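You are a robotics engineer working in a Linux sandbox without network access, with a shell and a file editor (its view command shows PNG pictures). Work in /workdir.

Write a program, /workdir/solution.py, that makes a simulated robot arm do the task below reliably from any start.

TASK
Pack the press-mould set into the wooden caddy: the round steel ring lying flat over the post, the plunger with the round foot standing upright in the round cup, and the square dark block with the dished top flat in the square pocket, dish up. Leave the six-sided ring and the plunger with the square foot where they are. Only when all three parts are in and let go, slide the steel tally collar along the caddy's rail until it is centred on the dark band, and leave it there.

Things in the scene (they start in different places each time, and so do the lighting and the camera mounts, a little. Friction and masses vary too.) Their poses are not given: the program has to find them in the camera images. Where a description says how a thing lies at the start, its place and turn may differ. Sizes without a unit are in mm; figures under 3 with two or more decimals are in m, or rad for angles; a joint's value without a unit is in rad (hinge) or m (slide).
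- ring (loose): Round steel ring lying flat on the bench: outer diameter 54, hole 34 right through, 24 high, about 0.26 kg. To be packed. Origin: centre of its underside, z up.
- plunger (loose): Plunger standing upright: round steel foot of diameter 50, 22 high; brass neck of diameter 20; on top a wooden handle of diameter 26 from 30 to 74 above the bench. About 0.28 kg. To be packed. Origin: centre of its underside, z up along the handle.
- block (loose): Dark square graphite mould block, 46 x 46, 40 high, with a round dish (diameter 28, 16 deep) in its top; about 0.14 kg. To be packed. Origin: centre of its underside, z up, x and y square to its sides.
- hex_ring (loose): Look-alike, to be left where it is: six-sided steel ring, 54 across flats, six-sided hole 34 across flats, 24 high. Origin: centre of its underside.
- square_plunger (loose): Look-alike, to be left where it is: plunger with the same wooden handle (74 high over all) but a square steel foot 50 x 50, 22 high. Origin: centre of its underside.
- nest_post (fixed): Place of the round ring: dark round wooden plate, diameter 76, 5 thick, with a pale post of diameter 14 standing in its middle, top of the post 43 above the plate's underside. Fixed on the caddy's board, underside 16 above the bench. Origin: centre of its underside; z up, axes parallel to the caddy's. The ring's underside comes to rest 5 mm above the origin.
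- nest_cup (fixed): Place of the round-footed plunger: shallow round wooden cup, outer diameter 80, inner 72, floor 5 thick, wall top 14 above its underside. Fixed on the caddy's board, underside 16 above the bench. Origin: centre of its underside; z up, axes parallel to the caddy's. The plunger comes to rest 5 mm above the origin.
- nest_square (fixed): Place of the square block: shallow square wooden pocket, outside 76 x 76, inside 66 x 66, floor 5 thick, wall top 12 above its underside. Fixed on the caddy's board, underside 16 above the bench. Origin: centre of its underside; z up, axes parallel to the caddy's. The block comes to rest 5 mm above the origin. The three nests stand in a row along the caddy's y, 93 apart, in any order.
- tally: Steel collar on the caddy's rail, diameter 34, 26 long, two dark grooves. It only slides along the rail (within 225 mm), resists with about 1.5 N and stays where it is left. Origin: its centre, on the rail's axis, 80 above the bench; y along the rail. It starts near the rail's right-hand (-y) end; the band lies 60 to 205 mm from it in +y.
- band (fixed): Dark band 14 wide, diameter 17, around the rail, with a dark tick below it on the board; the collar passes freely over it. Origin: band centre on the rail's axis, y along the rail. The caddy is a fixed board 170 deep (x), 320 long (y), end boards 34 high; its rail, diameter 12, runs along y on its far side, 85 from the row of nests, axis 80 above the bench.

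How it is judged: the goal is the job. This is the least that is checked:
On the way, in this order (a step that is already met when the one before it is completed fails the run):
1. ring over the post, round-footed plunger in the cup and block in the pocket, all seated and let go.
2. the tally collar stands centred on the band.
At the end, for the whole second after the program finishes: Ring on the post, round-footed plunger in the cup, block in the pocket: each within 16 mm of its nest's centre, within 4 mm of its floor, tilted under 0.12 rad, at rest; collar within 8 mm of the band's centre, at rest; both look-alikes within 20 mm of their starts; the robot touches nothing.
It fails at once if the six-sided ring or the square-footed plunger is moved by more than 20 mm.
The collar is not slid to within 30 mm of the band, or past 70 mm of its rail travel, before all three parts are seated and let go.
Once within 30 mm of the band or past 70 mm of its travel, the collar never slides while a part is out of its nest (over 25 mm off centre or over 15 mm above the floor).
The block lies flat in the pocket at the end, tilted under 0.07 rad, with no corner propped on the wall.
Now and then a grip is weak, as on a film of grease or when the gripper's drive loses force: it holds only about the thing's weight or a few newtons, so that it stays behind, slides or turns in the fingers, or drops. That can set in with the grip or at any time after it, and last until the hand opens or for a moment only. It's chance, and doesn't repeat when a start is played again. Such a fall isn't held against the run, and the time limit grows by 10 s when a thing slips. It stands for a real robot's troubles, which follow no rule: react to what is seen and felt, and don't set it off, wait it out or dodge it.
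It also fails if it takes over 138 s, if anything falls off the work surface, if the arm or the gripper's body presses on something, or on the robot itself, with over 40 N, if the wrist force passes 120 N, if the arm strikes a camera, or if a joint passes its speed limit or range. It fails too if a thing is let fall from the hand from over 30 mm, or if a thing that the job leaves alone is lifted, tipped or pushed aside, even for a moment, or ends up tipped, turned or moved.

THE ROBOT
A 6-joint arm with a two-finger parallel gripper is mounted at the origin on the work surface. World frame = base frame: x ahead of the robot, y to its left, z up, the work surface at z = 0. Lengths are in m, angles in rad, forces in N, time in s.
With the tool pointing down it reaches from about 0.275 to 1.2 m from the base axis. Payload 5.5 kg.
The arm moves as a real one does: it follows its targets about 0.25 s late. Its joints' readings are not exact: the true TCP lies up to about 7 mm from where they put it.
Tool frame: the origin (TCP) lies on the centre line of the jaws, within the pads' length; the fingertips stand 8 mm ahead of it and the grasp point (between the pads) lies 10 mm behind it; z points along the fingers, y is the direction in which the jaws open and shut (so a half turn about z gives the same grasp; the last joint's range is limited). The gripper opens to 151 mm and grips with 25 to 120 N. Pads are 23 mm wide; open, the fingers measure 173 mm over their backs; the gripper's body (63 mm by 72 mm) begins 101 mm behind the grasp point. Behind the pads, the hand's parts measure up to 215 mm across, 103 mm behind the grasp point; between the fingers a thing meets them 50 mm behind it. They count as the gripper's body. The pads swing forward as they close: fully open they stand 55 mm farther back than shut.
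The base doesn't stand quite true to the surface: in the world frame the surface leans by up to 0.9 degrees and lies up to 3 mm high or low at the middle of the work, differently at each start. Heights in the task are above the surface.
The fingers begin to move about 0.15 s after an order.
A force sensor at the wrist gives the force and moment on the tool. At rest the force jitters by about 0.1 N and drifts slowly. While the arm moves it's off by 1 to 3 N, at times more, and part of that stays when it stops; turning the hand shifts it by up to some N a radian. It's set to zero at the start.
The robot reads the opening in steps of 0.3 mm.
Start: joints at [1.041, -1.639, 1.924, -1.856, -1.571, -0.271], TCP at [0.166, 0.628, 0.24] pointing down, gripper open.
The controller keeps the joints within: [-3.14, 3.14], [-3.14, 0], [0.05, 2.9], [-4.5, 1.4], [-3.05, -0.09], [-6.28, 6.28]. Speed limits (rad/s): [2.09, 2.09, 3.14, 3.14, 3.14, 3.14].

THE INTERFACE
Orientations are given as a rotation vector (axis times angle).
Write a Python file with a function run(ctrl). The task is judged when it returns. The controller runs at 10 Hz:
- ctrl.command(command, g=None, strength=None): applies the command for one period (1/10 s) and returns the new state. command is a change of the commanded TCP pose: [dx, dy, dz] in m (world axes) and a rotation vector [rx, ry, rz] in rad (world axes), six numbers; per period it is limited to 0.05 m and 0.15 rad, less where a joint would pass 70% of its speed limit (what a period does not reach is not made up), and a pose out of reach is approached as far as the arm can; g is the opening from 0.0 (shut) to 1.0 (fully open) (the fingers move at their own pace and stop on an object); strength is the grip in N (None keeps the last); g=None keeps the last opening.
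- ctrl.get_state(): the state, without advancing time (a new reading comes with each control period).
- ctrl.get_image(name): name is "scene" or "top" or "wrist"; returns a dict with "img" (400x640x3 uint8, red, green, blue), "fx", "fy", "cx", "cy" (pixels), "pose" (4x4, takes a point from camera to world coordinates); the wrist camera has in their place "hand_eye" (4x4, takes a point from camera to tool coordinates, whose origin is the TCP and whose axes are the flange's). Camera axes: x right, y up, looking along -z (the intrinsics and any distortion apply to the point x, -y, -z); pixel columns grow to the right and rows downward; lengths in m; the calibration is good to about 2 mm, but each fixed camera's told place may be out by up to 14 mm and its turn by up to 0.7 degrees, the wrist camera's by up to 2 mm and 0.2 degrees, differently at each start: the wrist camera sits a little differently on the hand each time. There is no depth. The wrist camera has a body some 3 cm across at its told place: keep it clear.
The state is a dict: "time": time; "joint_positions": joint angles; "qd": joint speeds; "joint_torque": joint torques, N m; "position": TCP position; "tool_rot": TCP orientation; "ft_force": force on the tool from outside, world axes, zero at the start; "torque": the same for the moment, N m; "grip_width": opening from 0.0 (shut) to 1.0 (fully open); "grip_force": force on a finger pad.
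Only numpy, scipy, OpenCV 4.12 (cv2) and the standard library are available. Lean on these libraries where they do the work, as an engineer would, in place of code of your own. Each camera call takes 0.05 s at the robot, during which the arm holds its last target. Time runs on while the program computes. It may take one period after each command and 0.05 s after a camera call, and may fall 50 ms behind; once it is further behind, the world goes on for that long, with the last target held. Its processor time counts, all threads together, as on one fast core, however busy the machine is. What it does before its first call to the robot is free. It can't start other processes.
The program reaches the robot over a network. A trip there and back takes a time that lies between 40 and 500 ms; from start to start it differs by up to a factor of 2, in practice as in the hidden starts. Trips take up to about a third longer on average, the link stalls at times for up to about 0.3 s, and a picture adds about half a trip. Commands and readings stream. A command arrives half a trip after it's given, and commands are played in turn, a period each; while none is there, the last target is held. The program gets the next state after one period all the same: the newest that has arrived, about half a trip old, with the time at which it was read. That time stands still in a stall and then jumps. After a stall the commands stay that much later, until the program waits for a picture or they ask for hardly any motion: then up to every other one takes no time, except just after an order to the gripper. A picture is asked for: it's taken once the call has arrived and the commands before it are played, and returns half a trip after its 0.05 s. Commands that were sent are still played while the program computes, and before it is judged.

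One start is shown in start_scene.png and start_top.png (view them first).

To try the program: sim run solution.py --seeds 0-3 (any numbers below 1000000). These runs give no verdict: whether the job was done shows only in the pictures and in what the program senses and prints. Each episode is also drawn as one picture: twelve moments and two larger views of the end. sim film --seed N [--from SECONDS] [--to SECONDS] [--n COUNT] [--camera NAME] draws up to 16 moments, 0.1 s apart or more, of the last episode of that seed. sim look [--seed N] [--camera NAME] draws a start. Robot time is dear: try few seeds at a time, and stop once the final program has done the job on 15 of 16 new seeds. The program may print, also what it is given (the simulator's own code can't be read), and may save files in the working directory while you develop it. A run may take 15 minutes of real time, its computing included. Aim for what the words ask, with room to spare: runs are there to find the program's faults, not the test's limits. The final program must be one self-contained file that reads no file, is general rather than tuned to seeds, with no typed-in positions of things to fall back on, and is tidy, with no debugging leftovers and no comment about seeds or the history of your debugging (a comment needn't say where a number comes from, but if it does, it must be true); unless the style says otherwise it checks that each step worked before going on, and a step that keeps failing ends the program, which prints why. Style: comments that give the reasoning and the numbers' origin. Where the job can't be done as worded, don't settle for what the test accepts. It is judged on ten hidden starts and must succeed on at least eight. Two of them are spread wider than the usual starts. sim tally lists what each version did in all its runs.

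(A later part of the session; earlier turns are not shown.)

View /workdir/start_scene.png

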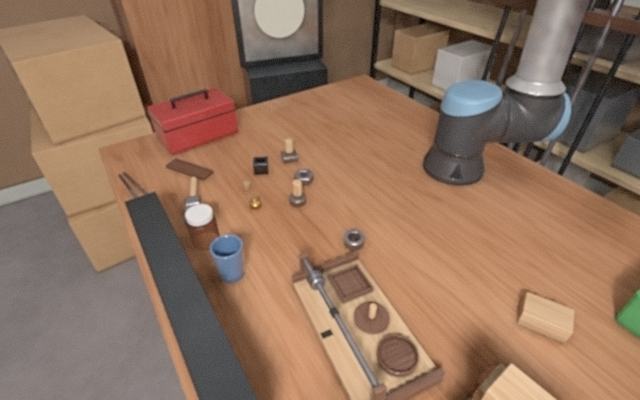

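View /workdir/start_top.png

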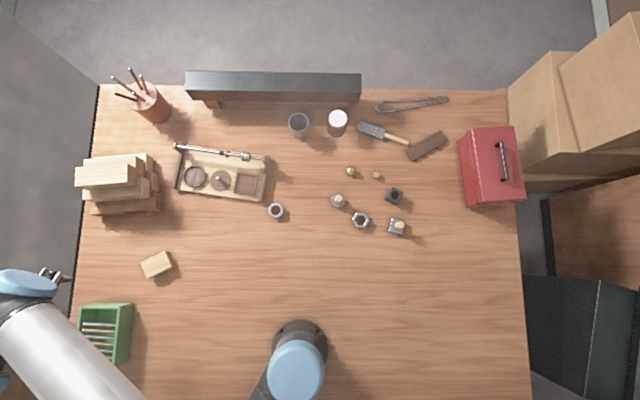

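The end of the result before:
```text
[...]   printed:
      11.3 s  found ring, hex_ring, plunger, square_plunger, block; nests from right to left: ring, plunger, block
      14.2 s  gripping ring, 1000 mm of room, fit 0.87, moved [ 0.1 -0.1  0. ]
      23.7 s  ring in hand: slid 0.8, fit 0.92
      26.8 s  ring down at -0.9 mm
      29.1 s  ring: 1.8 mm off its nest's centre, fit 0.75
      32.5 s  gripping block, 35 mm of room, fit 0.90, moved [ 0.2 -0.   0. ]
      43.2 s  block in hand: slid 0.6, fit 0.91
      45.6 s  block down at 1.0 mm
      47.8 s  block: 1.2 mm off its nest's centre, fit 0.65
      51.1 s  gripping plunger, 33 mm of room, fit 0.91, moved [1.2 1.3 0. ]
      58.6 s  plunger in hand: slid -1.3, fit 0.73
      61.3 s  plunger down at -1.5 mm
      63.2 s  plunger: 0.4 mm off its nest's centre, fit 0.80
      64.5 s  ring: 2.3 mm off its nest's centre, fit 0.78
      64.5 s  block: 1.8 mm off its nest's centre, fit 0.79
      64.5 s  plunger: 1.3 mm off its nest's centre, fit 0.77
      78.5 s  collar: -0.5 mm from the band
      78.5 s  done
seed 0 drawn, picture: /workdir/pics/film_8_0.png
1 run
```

View /workdir/pics/film_8_0.png

```bash
cd /workdir; cat > dev/show.py <<'E'
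import sys,pickle,cv2,numpy as np
sh,log=pickle.load(open(f'data/r{sys.argv[1]}.pkl','rb'))
a=int(sys.argv[2]) if len(sys.argv)>2 else 0; b=int(sys.argv[3]) if len(sys.argv)>3 else len(sh)
I=[]
for i,(n,im,s) in list(enumerate(sh))[a:b]:
    x=im['img'][:320,:,::-1].copy(); cv2.putText(x,f"{i} t={s['time']:.1f}",(5,18),0,.6,(0,255,255),2); I.append(x)
while len(I)%3: I.append(I[0]*0)
cv2.imwrite('m1.png',np.vstack([np.hstack(I[r:r+3]) for r in range(0,len(I),3)]))
E
cat > dev/log.py <<'E'
import sys,pickle,numpy as np
np.set_printoptions(precision=1,suppress=True,floatmode='fixed')
sh,log=pickle.load(open(f'data/r{sys.argv[1]}.pkl','rb'))
for a,b in zip(sys.argv[2::2],sys.argv[3::2]):
  for c,g,s in log:
    if float(a)<=s['time']<=float(b): print(f"{s['time']:.2f}",c[:3]*1e3,'' if g is None else f'G{g:.2f}',s['position']*1e3,s['ft_force'],f"w{s['grip_width']*151:.1f} f{s['grip_force']:.1f}")
  print()
E
python3 dev/show.py 0; python3 dev/log.py 0 15.5 19 24.5 27.6 69 76
```

View /workdir/m1.png

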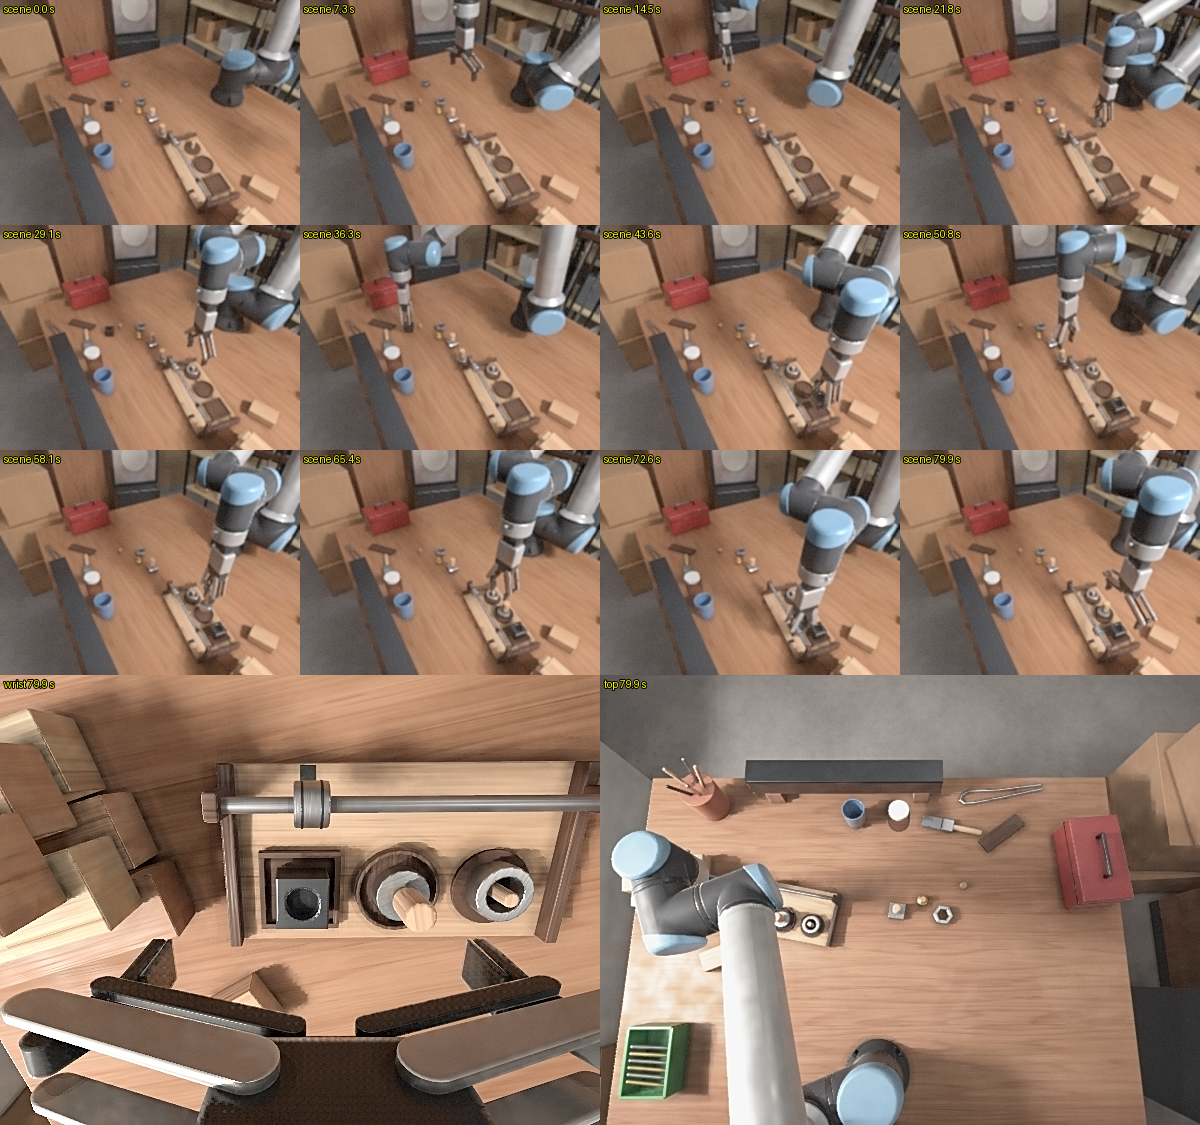

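```text
15.55 [ 0.0  0.0 -7.9]  [ 455.8 -425.1   83.0] [ 0.1 -1.4 -0.5] w72.1 f0.0
15.65 [ 0.0  0.0 -7.9]  [ 455.8 -425.1   75.5] [ 1.4 -1.4 -0.5] w72.1 f0.0
15.75 [ 0.0  0.0 -7.9]  [ 455.8 -425.1   67.7] [ 1.3 -0.7 -0.0] w72.1 f0.0
15.85 [ 0.0  0.0 -7.9]  [ 455.9 -425.1   59.9] [ 0.2 -0.4 -0.1] w72.1 f0.0
15.95 [ 0.0  0.0 -7.9]  [ 455.8 -425.1   52.0] [ 0.4  0.2 -0.2] w72.1 f0.0
16.05 [ 0.0  0.0 -6.6]  [ 455.9 -425.1   44.2] [ 0.5 -1.2  0.1] w72.1 f0.0
16.14 [ 0.0  0.0 -3.9]  [ 455.8 -425.1   36.9] [ 0.7 -0.3 -0.3] w72.1 f0.0
16.25 [ 0.0  0.0 -1.3]  [ 455.8 -425.1   28.7] [ 0.6 -1.2  0.1] w72.1 f0.0
16.36 [0.0 0.0 0.0]  [ 455.8 -425.0   21.5] [ 0.4 -1.3 -0.4] w72.1 f0.0
16.40 [0.0 0.0 0.0]  [ 455.8 -425.0   19.3] [-0.7 -1.0 -0.1] w72.1 f0.0
16.54 [0.0 0.0 0.0]  [ 455.7 -424.9   14.2] [ 0.3 -0.2 -0.5] w72.1 f0.0
16.65 [0.0 0.0 0.0]  [ 455.7 -424.9   12.4] [ 0.3 -0.2 -0.2] w72.1 f0.0
16.74 [0.0 0.0 0.0] G0.00 [ 455.8 -424.9   11.7] [ 0.2 -0.1 -0.2] w72.1 f0.0
16.85 [0.0 0.0 0.0]  [ 455.8 -425.0   11.3] [ 0.3 -0.2 -0.2] w72.1 f0.0
16.94 [0.0 0.0 0.0]  [ 455.8 -425.0   11.1] [ 0.3 -0.5 -0.3] w72.1 f0.0
17.05 [0.0 0.0 0.0]  [ 455.8 -425.0   11.0] [ 0.4 -0.5 -0.4] w65.7 f0.0
17.14 [0.0 0.0 0.0]  [ 455.9 -425.1   11.1] [ 0.8  0.1 15.4] w52.5 f39.8
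17.25 [0.0 0.0 0.0]  [ 456.1 -425.4   11.4] [-0.1  0.1  6.3] w52.5 f41.8
17.35 [0.0 0.0 1.4]  [ 456.1 -425.4   11.4] [0.1 0.1 6.4] w52.5 f41.8
17.45 [0.0 0.0 4.3]  [ 456.1 -425.4   11.4] [0.0 0.1 6.6] w52.5 f41.8
17.55 [0.0 0.0 7.1]  [ 456.1 -425.4   11.5] [ 0.9 -0.7  3.8] w52.5 f41.6
17.65 [0.0 0.0 7.1]  [ 455.8 -425.0   11.6] [ 0.1 -0.1 -3.2] w52.5 f42.0
17.75 [0.0 0.0 4.3]  [ 455.6 -424.8   13.2] [-0.2 -0.2 -2.8] w52.5 f42.0
17.85 [0.0 0.0 1.4]  [ 455.6 -424.7   17.0] [ 0.5  0.4 -2.8] w52.5 f42.0
17.95 [0.0 0.0 0.0]  [ 455.7 -424.8   22.3] [ 0.3  0.7 -1.3] w52.5 f42.0
18.04 [0.0 0.0 0.0]  [ 455.7 -424.9   27.2] [ 0.4 -0.4 -1.5] w52.5 f42.0
18.15 [0.0 0.0 0.0]  [ 455.8 -424.9   31.7] [-0.0 -0.4 -2.1] w52.5 f42.0
18.25 [0.0 0.0 0.0]  [ 455.7 -424.9   34.1] [-0.4 -0.9 -2.3] w52.5 f42.0
18.36 [-2.4  2.3  0.0]  [ 455.7 -424.9   35.4] [ 0.3 -0.8 -1.8] w52.5 f42.0
18.45 [-7.1  6.9 -0.0]  [ 455.7 -424.9   35.9] [ 0.1 -0.9 -2.1] w52.5 f42.0
18.55 [-11.8  11.6  -0.0]  [ 455.6 -424.8   36.2] [ 0.4 -0.9 -1.8] w52.5 f42.0
18.65 [-14.1  14.0  -0.0]  [ 454.7 -423.9   36.4] [ 0.5 -0.8 -2.6] w52.5 f42.0
18.74 [-14.1  14.0  -0.0]  [ 451.9 -421.2   36.4] [ 0.8 -1.5 -1.4] w52.5 f42.0
18.85 [-14.0  14.0  -0.0]  [ 445.0 -414.6   36.6] [ 0.7 -0.4 -2.5] w52.5 f42.0
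18.96 [-14.0  14.0  -0.0]  [ 434.3 -404.2   36.8] [ 1.2 -0.3 -2.1] w51.1 f44.1

24.52 [ 0.0  0.0 -6.9]  [436.2 204.8  90.6] [-0.2 -1.0 -0.9] w51.1 f44.1
24.62 [ 0.0  0.0 -5.7]  [436.2 204.8  86.4] [ 0.5 -0.1 -1.2] w51.1 f44.1
24.73 [ 0.0  0.0 -3.4]  [436.2 204.8  81.0] [-1.3 -0.2 -1.6] w51.1 f44.1
24.82 [ 0.0  0.0 -1.1]  [436.2 204.8  74.8] [ 0.1 -0.2 -2.9] w51.1 f44.1
24.93 [0.0 0.0 0.0]  [436.2 204.8  68.3] [ 0.1 -0.2 -2.2] w51.1 f44.1
25.02 [0.0 0.0 0.0]  [436.2 204.8  61.8] [ 0.7 -0.9 -2.9] w51.1 f44.1
25.12 [0.0 0.0 0.0]  [436.1 204.8  56.1] [-0.0 -0.7 -2.6] w51.1 f44.1
25.23 [0.0 0.0 0.0]  [436.0 204.7  51.6] [ 0.6 -1.4 -2.1] w51.1 f44.1
25.32 [0.0 0.0 0.0]  [436.0 204.8  49.4] [-0.1 -0.6 -2.1] w51.1 f44.1
25.43 [0.0 0.0 0.0]  [436.0 204.8  47.8] [ 0.4 -0.4 -2.4] w51.1 f44.1
25.52 [ 0.0  0.0 -0.2]  [436.0 204.8  47.1] [ 0.5 -0.5 -2.0] w51.1 f44.1
25.62 [ 0.0  0.0 -0.5]  [436.0 204.8  46.8] [ 0.5 -0.6 -1.8] w51.1 f44.1
25.73 [ 0.0  0.0 -0.8]  [436.0 204.8  46.6] [ 0.1 -0.5 -1.4] w51.1 f44.1
25.82 [ 0.0  0.0 -1.0]  [436.1 204.8  46.4] [ 0.2 -0.5 -1.6] w51.1 f44.1
25.93 [ 0.0  0.0 -1.0]  [436.0 204.8  46.0] [ 0.3 -0.6 -1.4] w51.1 f44.1
26.02 [ 0.0  0.0 -1.0]  [436.1 204.8  45.4] [ 0.1 -0.5 -1.3] w51.1 f44.1
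26.12 [ 0.0  0.0 -1.0]  [436.0 204.8  44.7] [ 0.5 -0.7 -1.3] w51.1 f44.1
26.23 [ 0.0  0.0 -1.0]  [436.0 204.8  43.7] [ 0.1 -0.7 -1.6] w51.1 f44.1
26.32 [ 0.0  0.0 -1.0]  [436.0 204.8  42.8] [ 0.1 -0.7 -1.9] w51.1 f44.1
26.43 [ 0.0  0.0 -1.0]  [436.1 204.8  41.8] [ 0.2 -1.0 -2.0] w51.1 f44.1
26.52 [ 0.0  0.0 -1.0]  [436.0 204.8  40.8] [ 0.1 -0.3 -2.0] w51.1 f44.1
26.62 [ 0.0  0.0 -1.0]  [436.1 204.8  39.9] [-0.3 -0.6 -1.9] w51.1 f44.1
26.73 [ 0.0  0.0 -1.0]  [436.1 204.8  38.9] [-2.4 -1.5  8.4] w51.1 f45.2
26.82 [-0.1  0.0  3.6]  [437.0 204.9  38.7] [-4.0 -1.9 19.1] w51.1 f46.2
26.92 [0.0 0.0 0.0] G0.45 [437.9 204.9  38.5] [-5.6 -1.9 31.4] w51.1 f47.4
26.92 [0.0 0.0 0.0]  [437.9 204.9  38.5] [-5.6 -1.9 31.4] w51.1 f47.4
27.12 [0.0 0.0 0.0]  [437.5 204.9  38.8] [ 1.4 -0.4 -1.3] w52.8 f10.9
27.23 [0.0 0.0 0.0]  [436.2 204.8  38.4] [ 0.2 -0.3 -0.1] w67.3 f0.0
27.32 [0.0 0.0 3.0]  [436.2 204.8  38.6] [ 0.7 -0.1 -0.2] w67.9 f0.0
27.43 [0.0 0.0 9.0]  [436.1 204.8  38.8] [ 0.6 -0.3 -0.1] w67.9 f0.0
27.52 [ 0.0  0.0 15.0]  [436.1 204.8  38.9] [ 0.6 -0.3 -0.2] w67.9 f0.0

69.08 [1.1 5.6 0.1]  [519.8 182.9  84.4] [14.3 -4.6 -3.0] w32.4 f29.8
69.17 [1.4 6.7 0.1]  [519.9 183.7  84.4] [14.3 -4.7 -2.7] w32.4 f29.8
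69.28 [1.4 6.7 0.1]  [520.5 186.4  84.4] [13.4 -4.2 -2.9] w32.4 f29.8
69.38 [1.4 6.7 0.1]  [521.3 190.5  84.5] [12.7 -4.3 -2.3] w32.4 f29.9
69.48 [1.4 6.7 0.1]  [522.3 195.8  84.5] [12.4 -3.9 -2.0] w32.4 f30.0
69.58 [1.4 6.7 0.1]  [523.6 201.8  84.6] [12.0 -4.1 -0.6] w32.4 f30.0
69.68 [1.4 6.7 0.1]  [524.8 208.2  84.6] [11.9 -4.2 -0.2] w32.4 f30.1
69.79 [1.4 6.7 0.1]  [526.2 215.3  84.7] [11.0 -3.3  0.5] w32.4 f30.2
69.89 [1.4 6.7 0.1]  [527.5 221.9  84.8] [11.0 -3.9  2.1] w32.4 f30.2
69.98 [1.4 6.7 0.1]  [528.7 228.1  84.8] [ 9.7 -2.8  1.5] w32.4 f30.3
70.08 [1.4 6.7 0.1]  [530.1 234.8  84.9] [ 9.8 -3.0  1.5] w32.4 f30.3
70.18 [1.4 6.7 0.1]  [531.4 241.5  85.0] [ 9.0 -3.4  3.1] w32.4 f30.4
70.28 [1.4 6.7 0.1]  [532.7 248.2  85.0] [ 7.6 -4.2  3.2] w32.4 f30.5
70.38 [1.4 6.7 0.1]  [534.1 254.9  85.1] [ 6.9 -2.9  4.0] w32.4 f30.5
70.48 [1.4 6.7 0.1]  [535.4 261.6  85.2] [ 6.9 -1.0  4.1] w32.4 f30.6
70.58 [1.4 6.7 0.1]  [536.7 268.3  85.3] [ 6.6 -2.8  5.1] w32.4 f30.6
70.68 [1.4 6.7 0.1]  [538.1 275.1  85.4] [ 5.2 -3.1  4.4] w32.4 f30.7
70.78 [1.4 6.7 0.1]  [539.4 281.8  85.4] [ 4.5 -2.7  5.8] w32.4 f30.7
70.88 [1.4 6.7 0.1]  [540.7 288.5  85.5] [ 5.2 -3.4  5.7] w32.4 f30.8
70.97 [1.4 6.7 0.1]  [541.9 294.7  85.6] [ 3.0 -2.2  5.9] w32.4 f30.9
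71.08 [1.4 6.7 0.1]  [543.3 301.9  85.6] [ 3.8 -1.9  6.7] w32.4 f30.9
71.18 [1.4 6.7 0.1]  [544.7 308.7  85.7] [ 2.8 -2.4  7.2] w32.4 f31.0
71.29 [1.4 6.7 0.1]  [546.1 315.9  85.8] [ 1.7 -2.3  7.5] w32.4 f31.0
71.38 [1.4 6.7 0.1]  [547.3 322.1  85.9] [ 1.5 -1.2  9.1] w32.4 f31.1
71.48 [1.4 6.7 0.1]  [548.6 328.8  85.9] [ 1.3 -1.8  9.5] w32.4 f31.1
71.58 [1.1 5.6 0.1]  [550.0 335.5  86.0] [ 0.2 -2.7  9.7] w32.4 f31.2
71.68 [0.7 3.3 0.0]  [551.3 342.2  86.1] [ 0.0 -1.7  9.9] w32.4 f31.2
71.78 [0.2 1.1 0.0]  [552.6 348.7  86.1] [-0.9 -1.9 10.6] w32.4 f31.3
71.88 [0.0 0.0 0.0]  [553.7 354.4  86.2] [-0.3 -2.1 10.5] w32.4 f31.3
71.99 [0.0 0.0 0.0]  [554.6 358.9  86.3] [-0.5 -1.8 11.1] w32.4 f31.3
72.08 [0.0 0.0 0.0]  [555.0 361.2  86.3] [-0.4 -1.5 11.2] w32.4 f31.3
72.18 [0.0 0.0 0.0]  [555.3 362.6  86.3] [-0.5 -1.4 10.7] w32.4 f31.3
72.29 [0.0 0.0 0.0]  [555.4 363.4  86.3] [-0.7 -1.2 10.7] w32.4 f31.3
72.39 [0.0 0.0 0.0]  [555.5 363.7  86.3] [-0.4 -1.4 10.5] w32.4 f31.3
72.49 [0.0 0.0 0.0]  [555.5 363.8  86.3] [-0.4 -1.5 10.7] w32.4 f31.3
72.58 [0.0 0.0 0.0]  [555.5 363.9  86.3] [-0.5 -1.4 10.8] w32.4 f31.3
72.68 [0.0 0.0 0.0]  [555.6 363.9  86.3] [-0.5 -1.3 10.8] w32.4 f31.3
72.78 [0.0 0.0 0.0]  [555.6 363.9  86.3] [-0.4 -1.5 10.8] w32.4 f31.3
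72.88 [0.0 0.0 0.0]  [555.6 363.9  86.3] [-0.5 -1.4 10.8] w32.4 f31.3
72.99 [0.0 0.0 0.0]  [555.6 364.0  86.3] [-0.6 -1.4 10.7] w32.4 f31.3
73.09 [0.0 0.0 0.0]  [555.5 364.0  86.3] [-0.5 -1.4 10.9] w32.4 f31.3
73.19 [0.0 0.0 0.0]  [555.6 364.0  86.3] [-0.5 -1.4 10.8] w32.4 f31.3
73.28 [0.0 0.0 0.0]  [555.6 364.0  86.3] [-0.5 -1.4 10.8] w32.4 f31.3
73.38 [0.0 0.0 0.0]  [555.6 363.9  86.3] [-0.5 -1.4 10.7] w32.4 f31.3
73.49 [0.0 0.0 0.0]  [555.5 364.0  86.3] [-0.4 -1.5 10.7] w32.4 f31.3
73.58 [0.0 0.0 0.0]  [555.5 364.0  86.3] [-0.5 -1.5 10.7] w32.4 f31.3
73.68 [0.0 0.0 0.0]  [555.6 364.0  86.3] [-0.3 -1.5 10.8] w32.4 f31.3
73.78 [0.0 0.0 0.0]  [555.6 364.0  86.3] [-0.5 -1.4 10.8] w32.4 f31.3
73.88 [0.0 0.0 0.0] G0.34 [555.5 363.9  86.3] [-0.5 -1.4 10.7] w32.4 f31.3
73.99 [0.0 0.0 0.0]  [555.6 363.9  86.3] [-0.6 -1.4 10.8] w32.4 f31.3
74.08 [0.0 0.0 0.0]  [555.5 363.9  86.3] [ 4.2  1.3 -3.6] w33.8 f4.3
74.17 [0.0 0.0 0.0]  [554.8 363.8  85.5] [-0.1  0.2  0.1] w48.1 f0.0
74.28 [0.0 0.0 0.0]  [554.7 363.8  85.4] [-0.1  0.1  0.0] w52.0 f0.0
74.38 [0.0 0.0 2.7]  [554.8 363.8  85.4] [-0.1 -0.0  0.1] w52.0 f0.0
74.38 [0.0 0.0 8.1]  [554.8 363.8  85.4] [-0.1 -0.0  0.1] w52.0 f0.0
74.58 [ 0.0  0.0 13.5]  [554.7 363.8  85.9] [-0.2  0.3  0.4] w52.0 f0.0
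74.68 [ 0.0  0.0 16.2]  [554.7 363.8  86.9] [ 0.2  0.0 -0.2] w52.0 f0.0
74.79 [ 0.0  0.0 13.5]  [554.6 363.7  89.7] [-1.1  0.9 -1.4] w52.0 f0.0
74.88 [0.0 0.0 8.1]  [554.6 363.7  95.4] [-0.3  0.1 -1.8] w52.0 f0.0
74.98 [0.0 0.0 2.7]  [554.7 363.8 105.5] [-1.4  0.4 -0.6] w52.0 f0.0
75.08 [0.0 0.0 0.0] G1.00 [555.0 363.8 117.9] [-1.3  0.4  0.3] w52.0 f0.0
75.18 [0.0 0.0 4.9]  [555.1 363.9 129.9] [-0.6  0.3  0.1] w52.0 f0.0
75.28 [0.0 0.0 9.8]  [555.1 363.9 139.1] [ 0.1  0.9 -0.0] w52.0 f0.0
75.38 [0.0 0.0 9.8]  [555.1 363.9 144.8] [0.4 0.5 0.6] w54.5 f0.0
75.48 [0.0 0.0 4.9]  [554.8 363.8 148.8] [-0.2  0.2 -0.7] w70.4 f0.0
75.58 [-0.7  0.1  0.0]  [554.7 363.8 154.1] [-0.0  0.1 -0.1] w86.3 f0.0
75.67 [-2.2  0.4  0.0]  [554.8 363.8 160.0] [-0.1 -0.4  0.2] w99.7 f0.0
75.78 [-3.7  0.7  0.0]  [554.9 363.8 168.1] [0.1 0.5 1.1] w117.1 f0.0
75.88 [-4.5  0.8  0.0]  [554.8 363.9 173.7] [0.1 0.5 1.2] w132.4 f0.0
75.98 [-4.5  0.8  0.0]  [553.9 364.0 177.0] [ 0.3 -0.1  0.1] w145.8 f0.0
```

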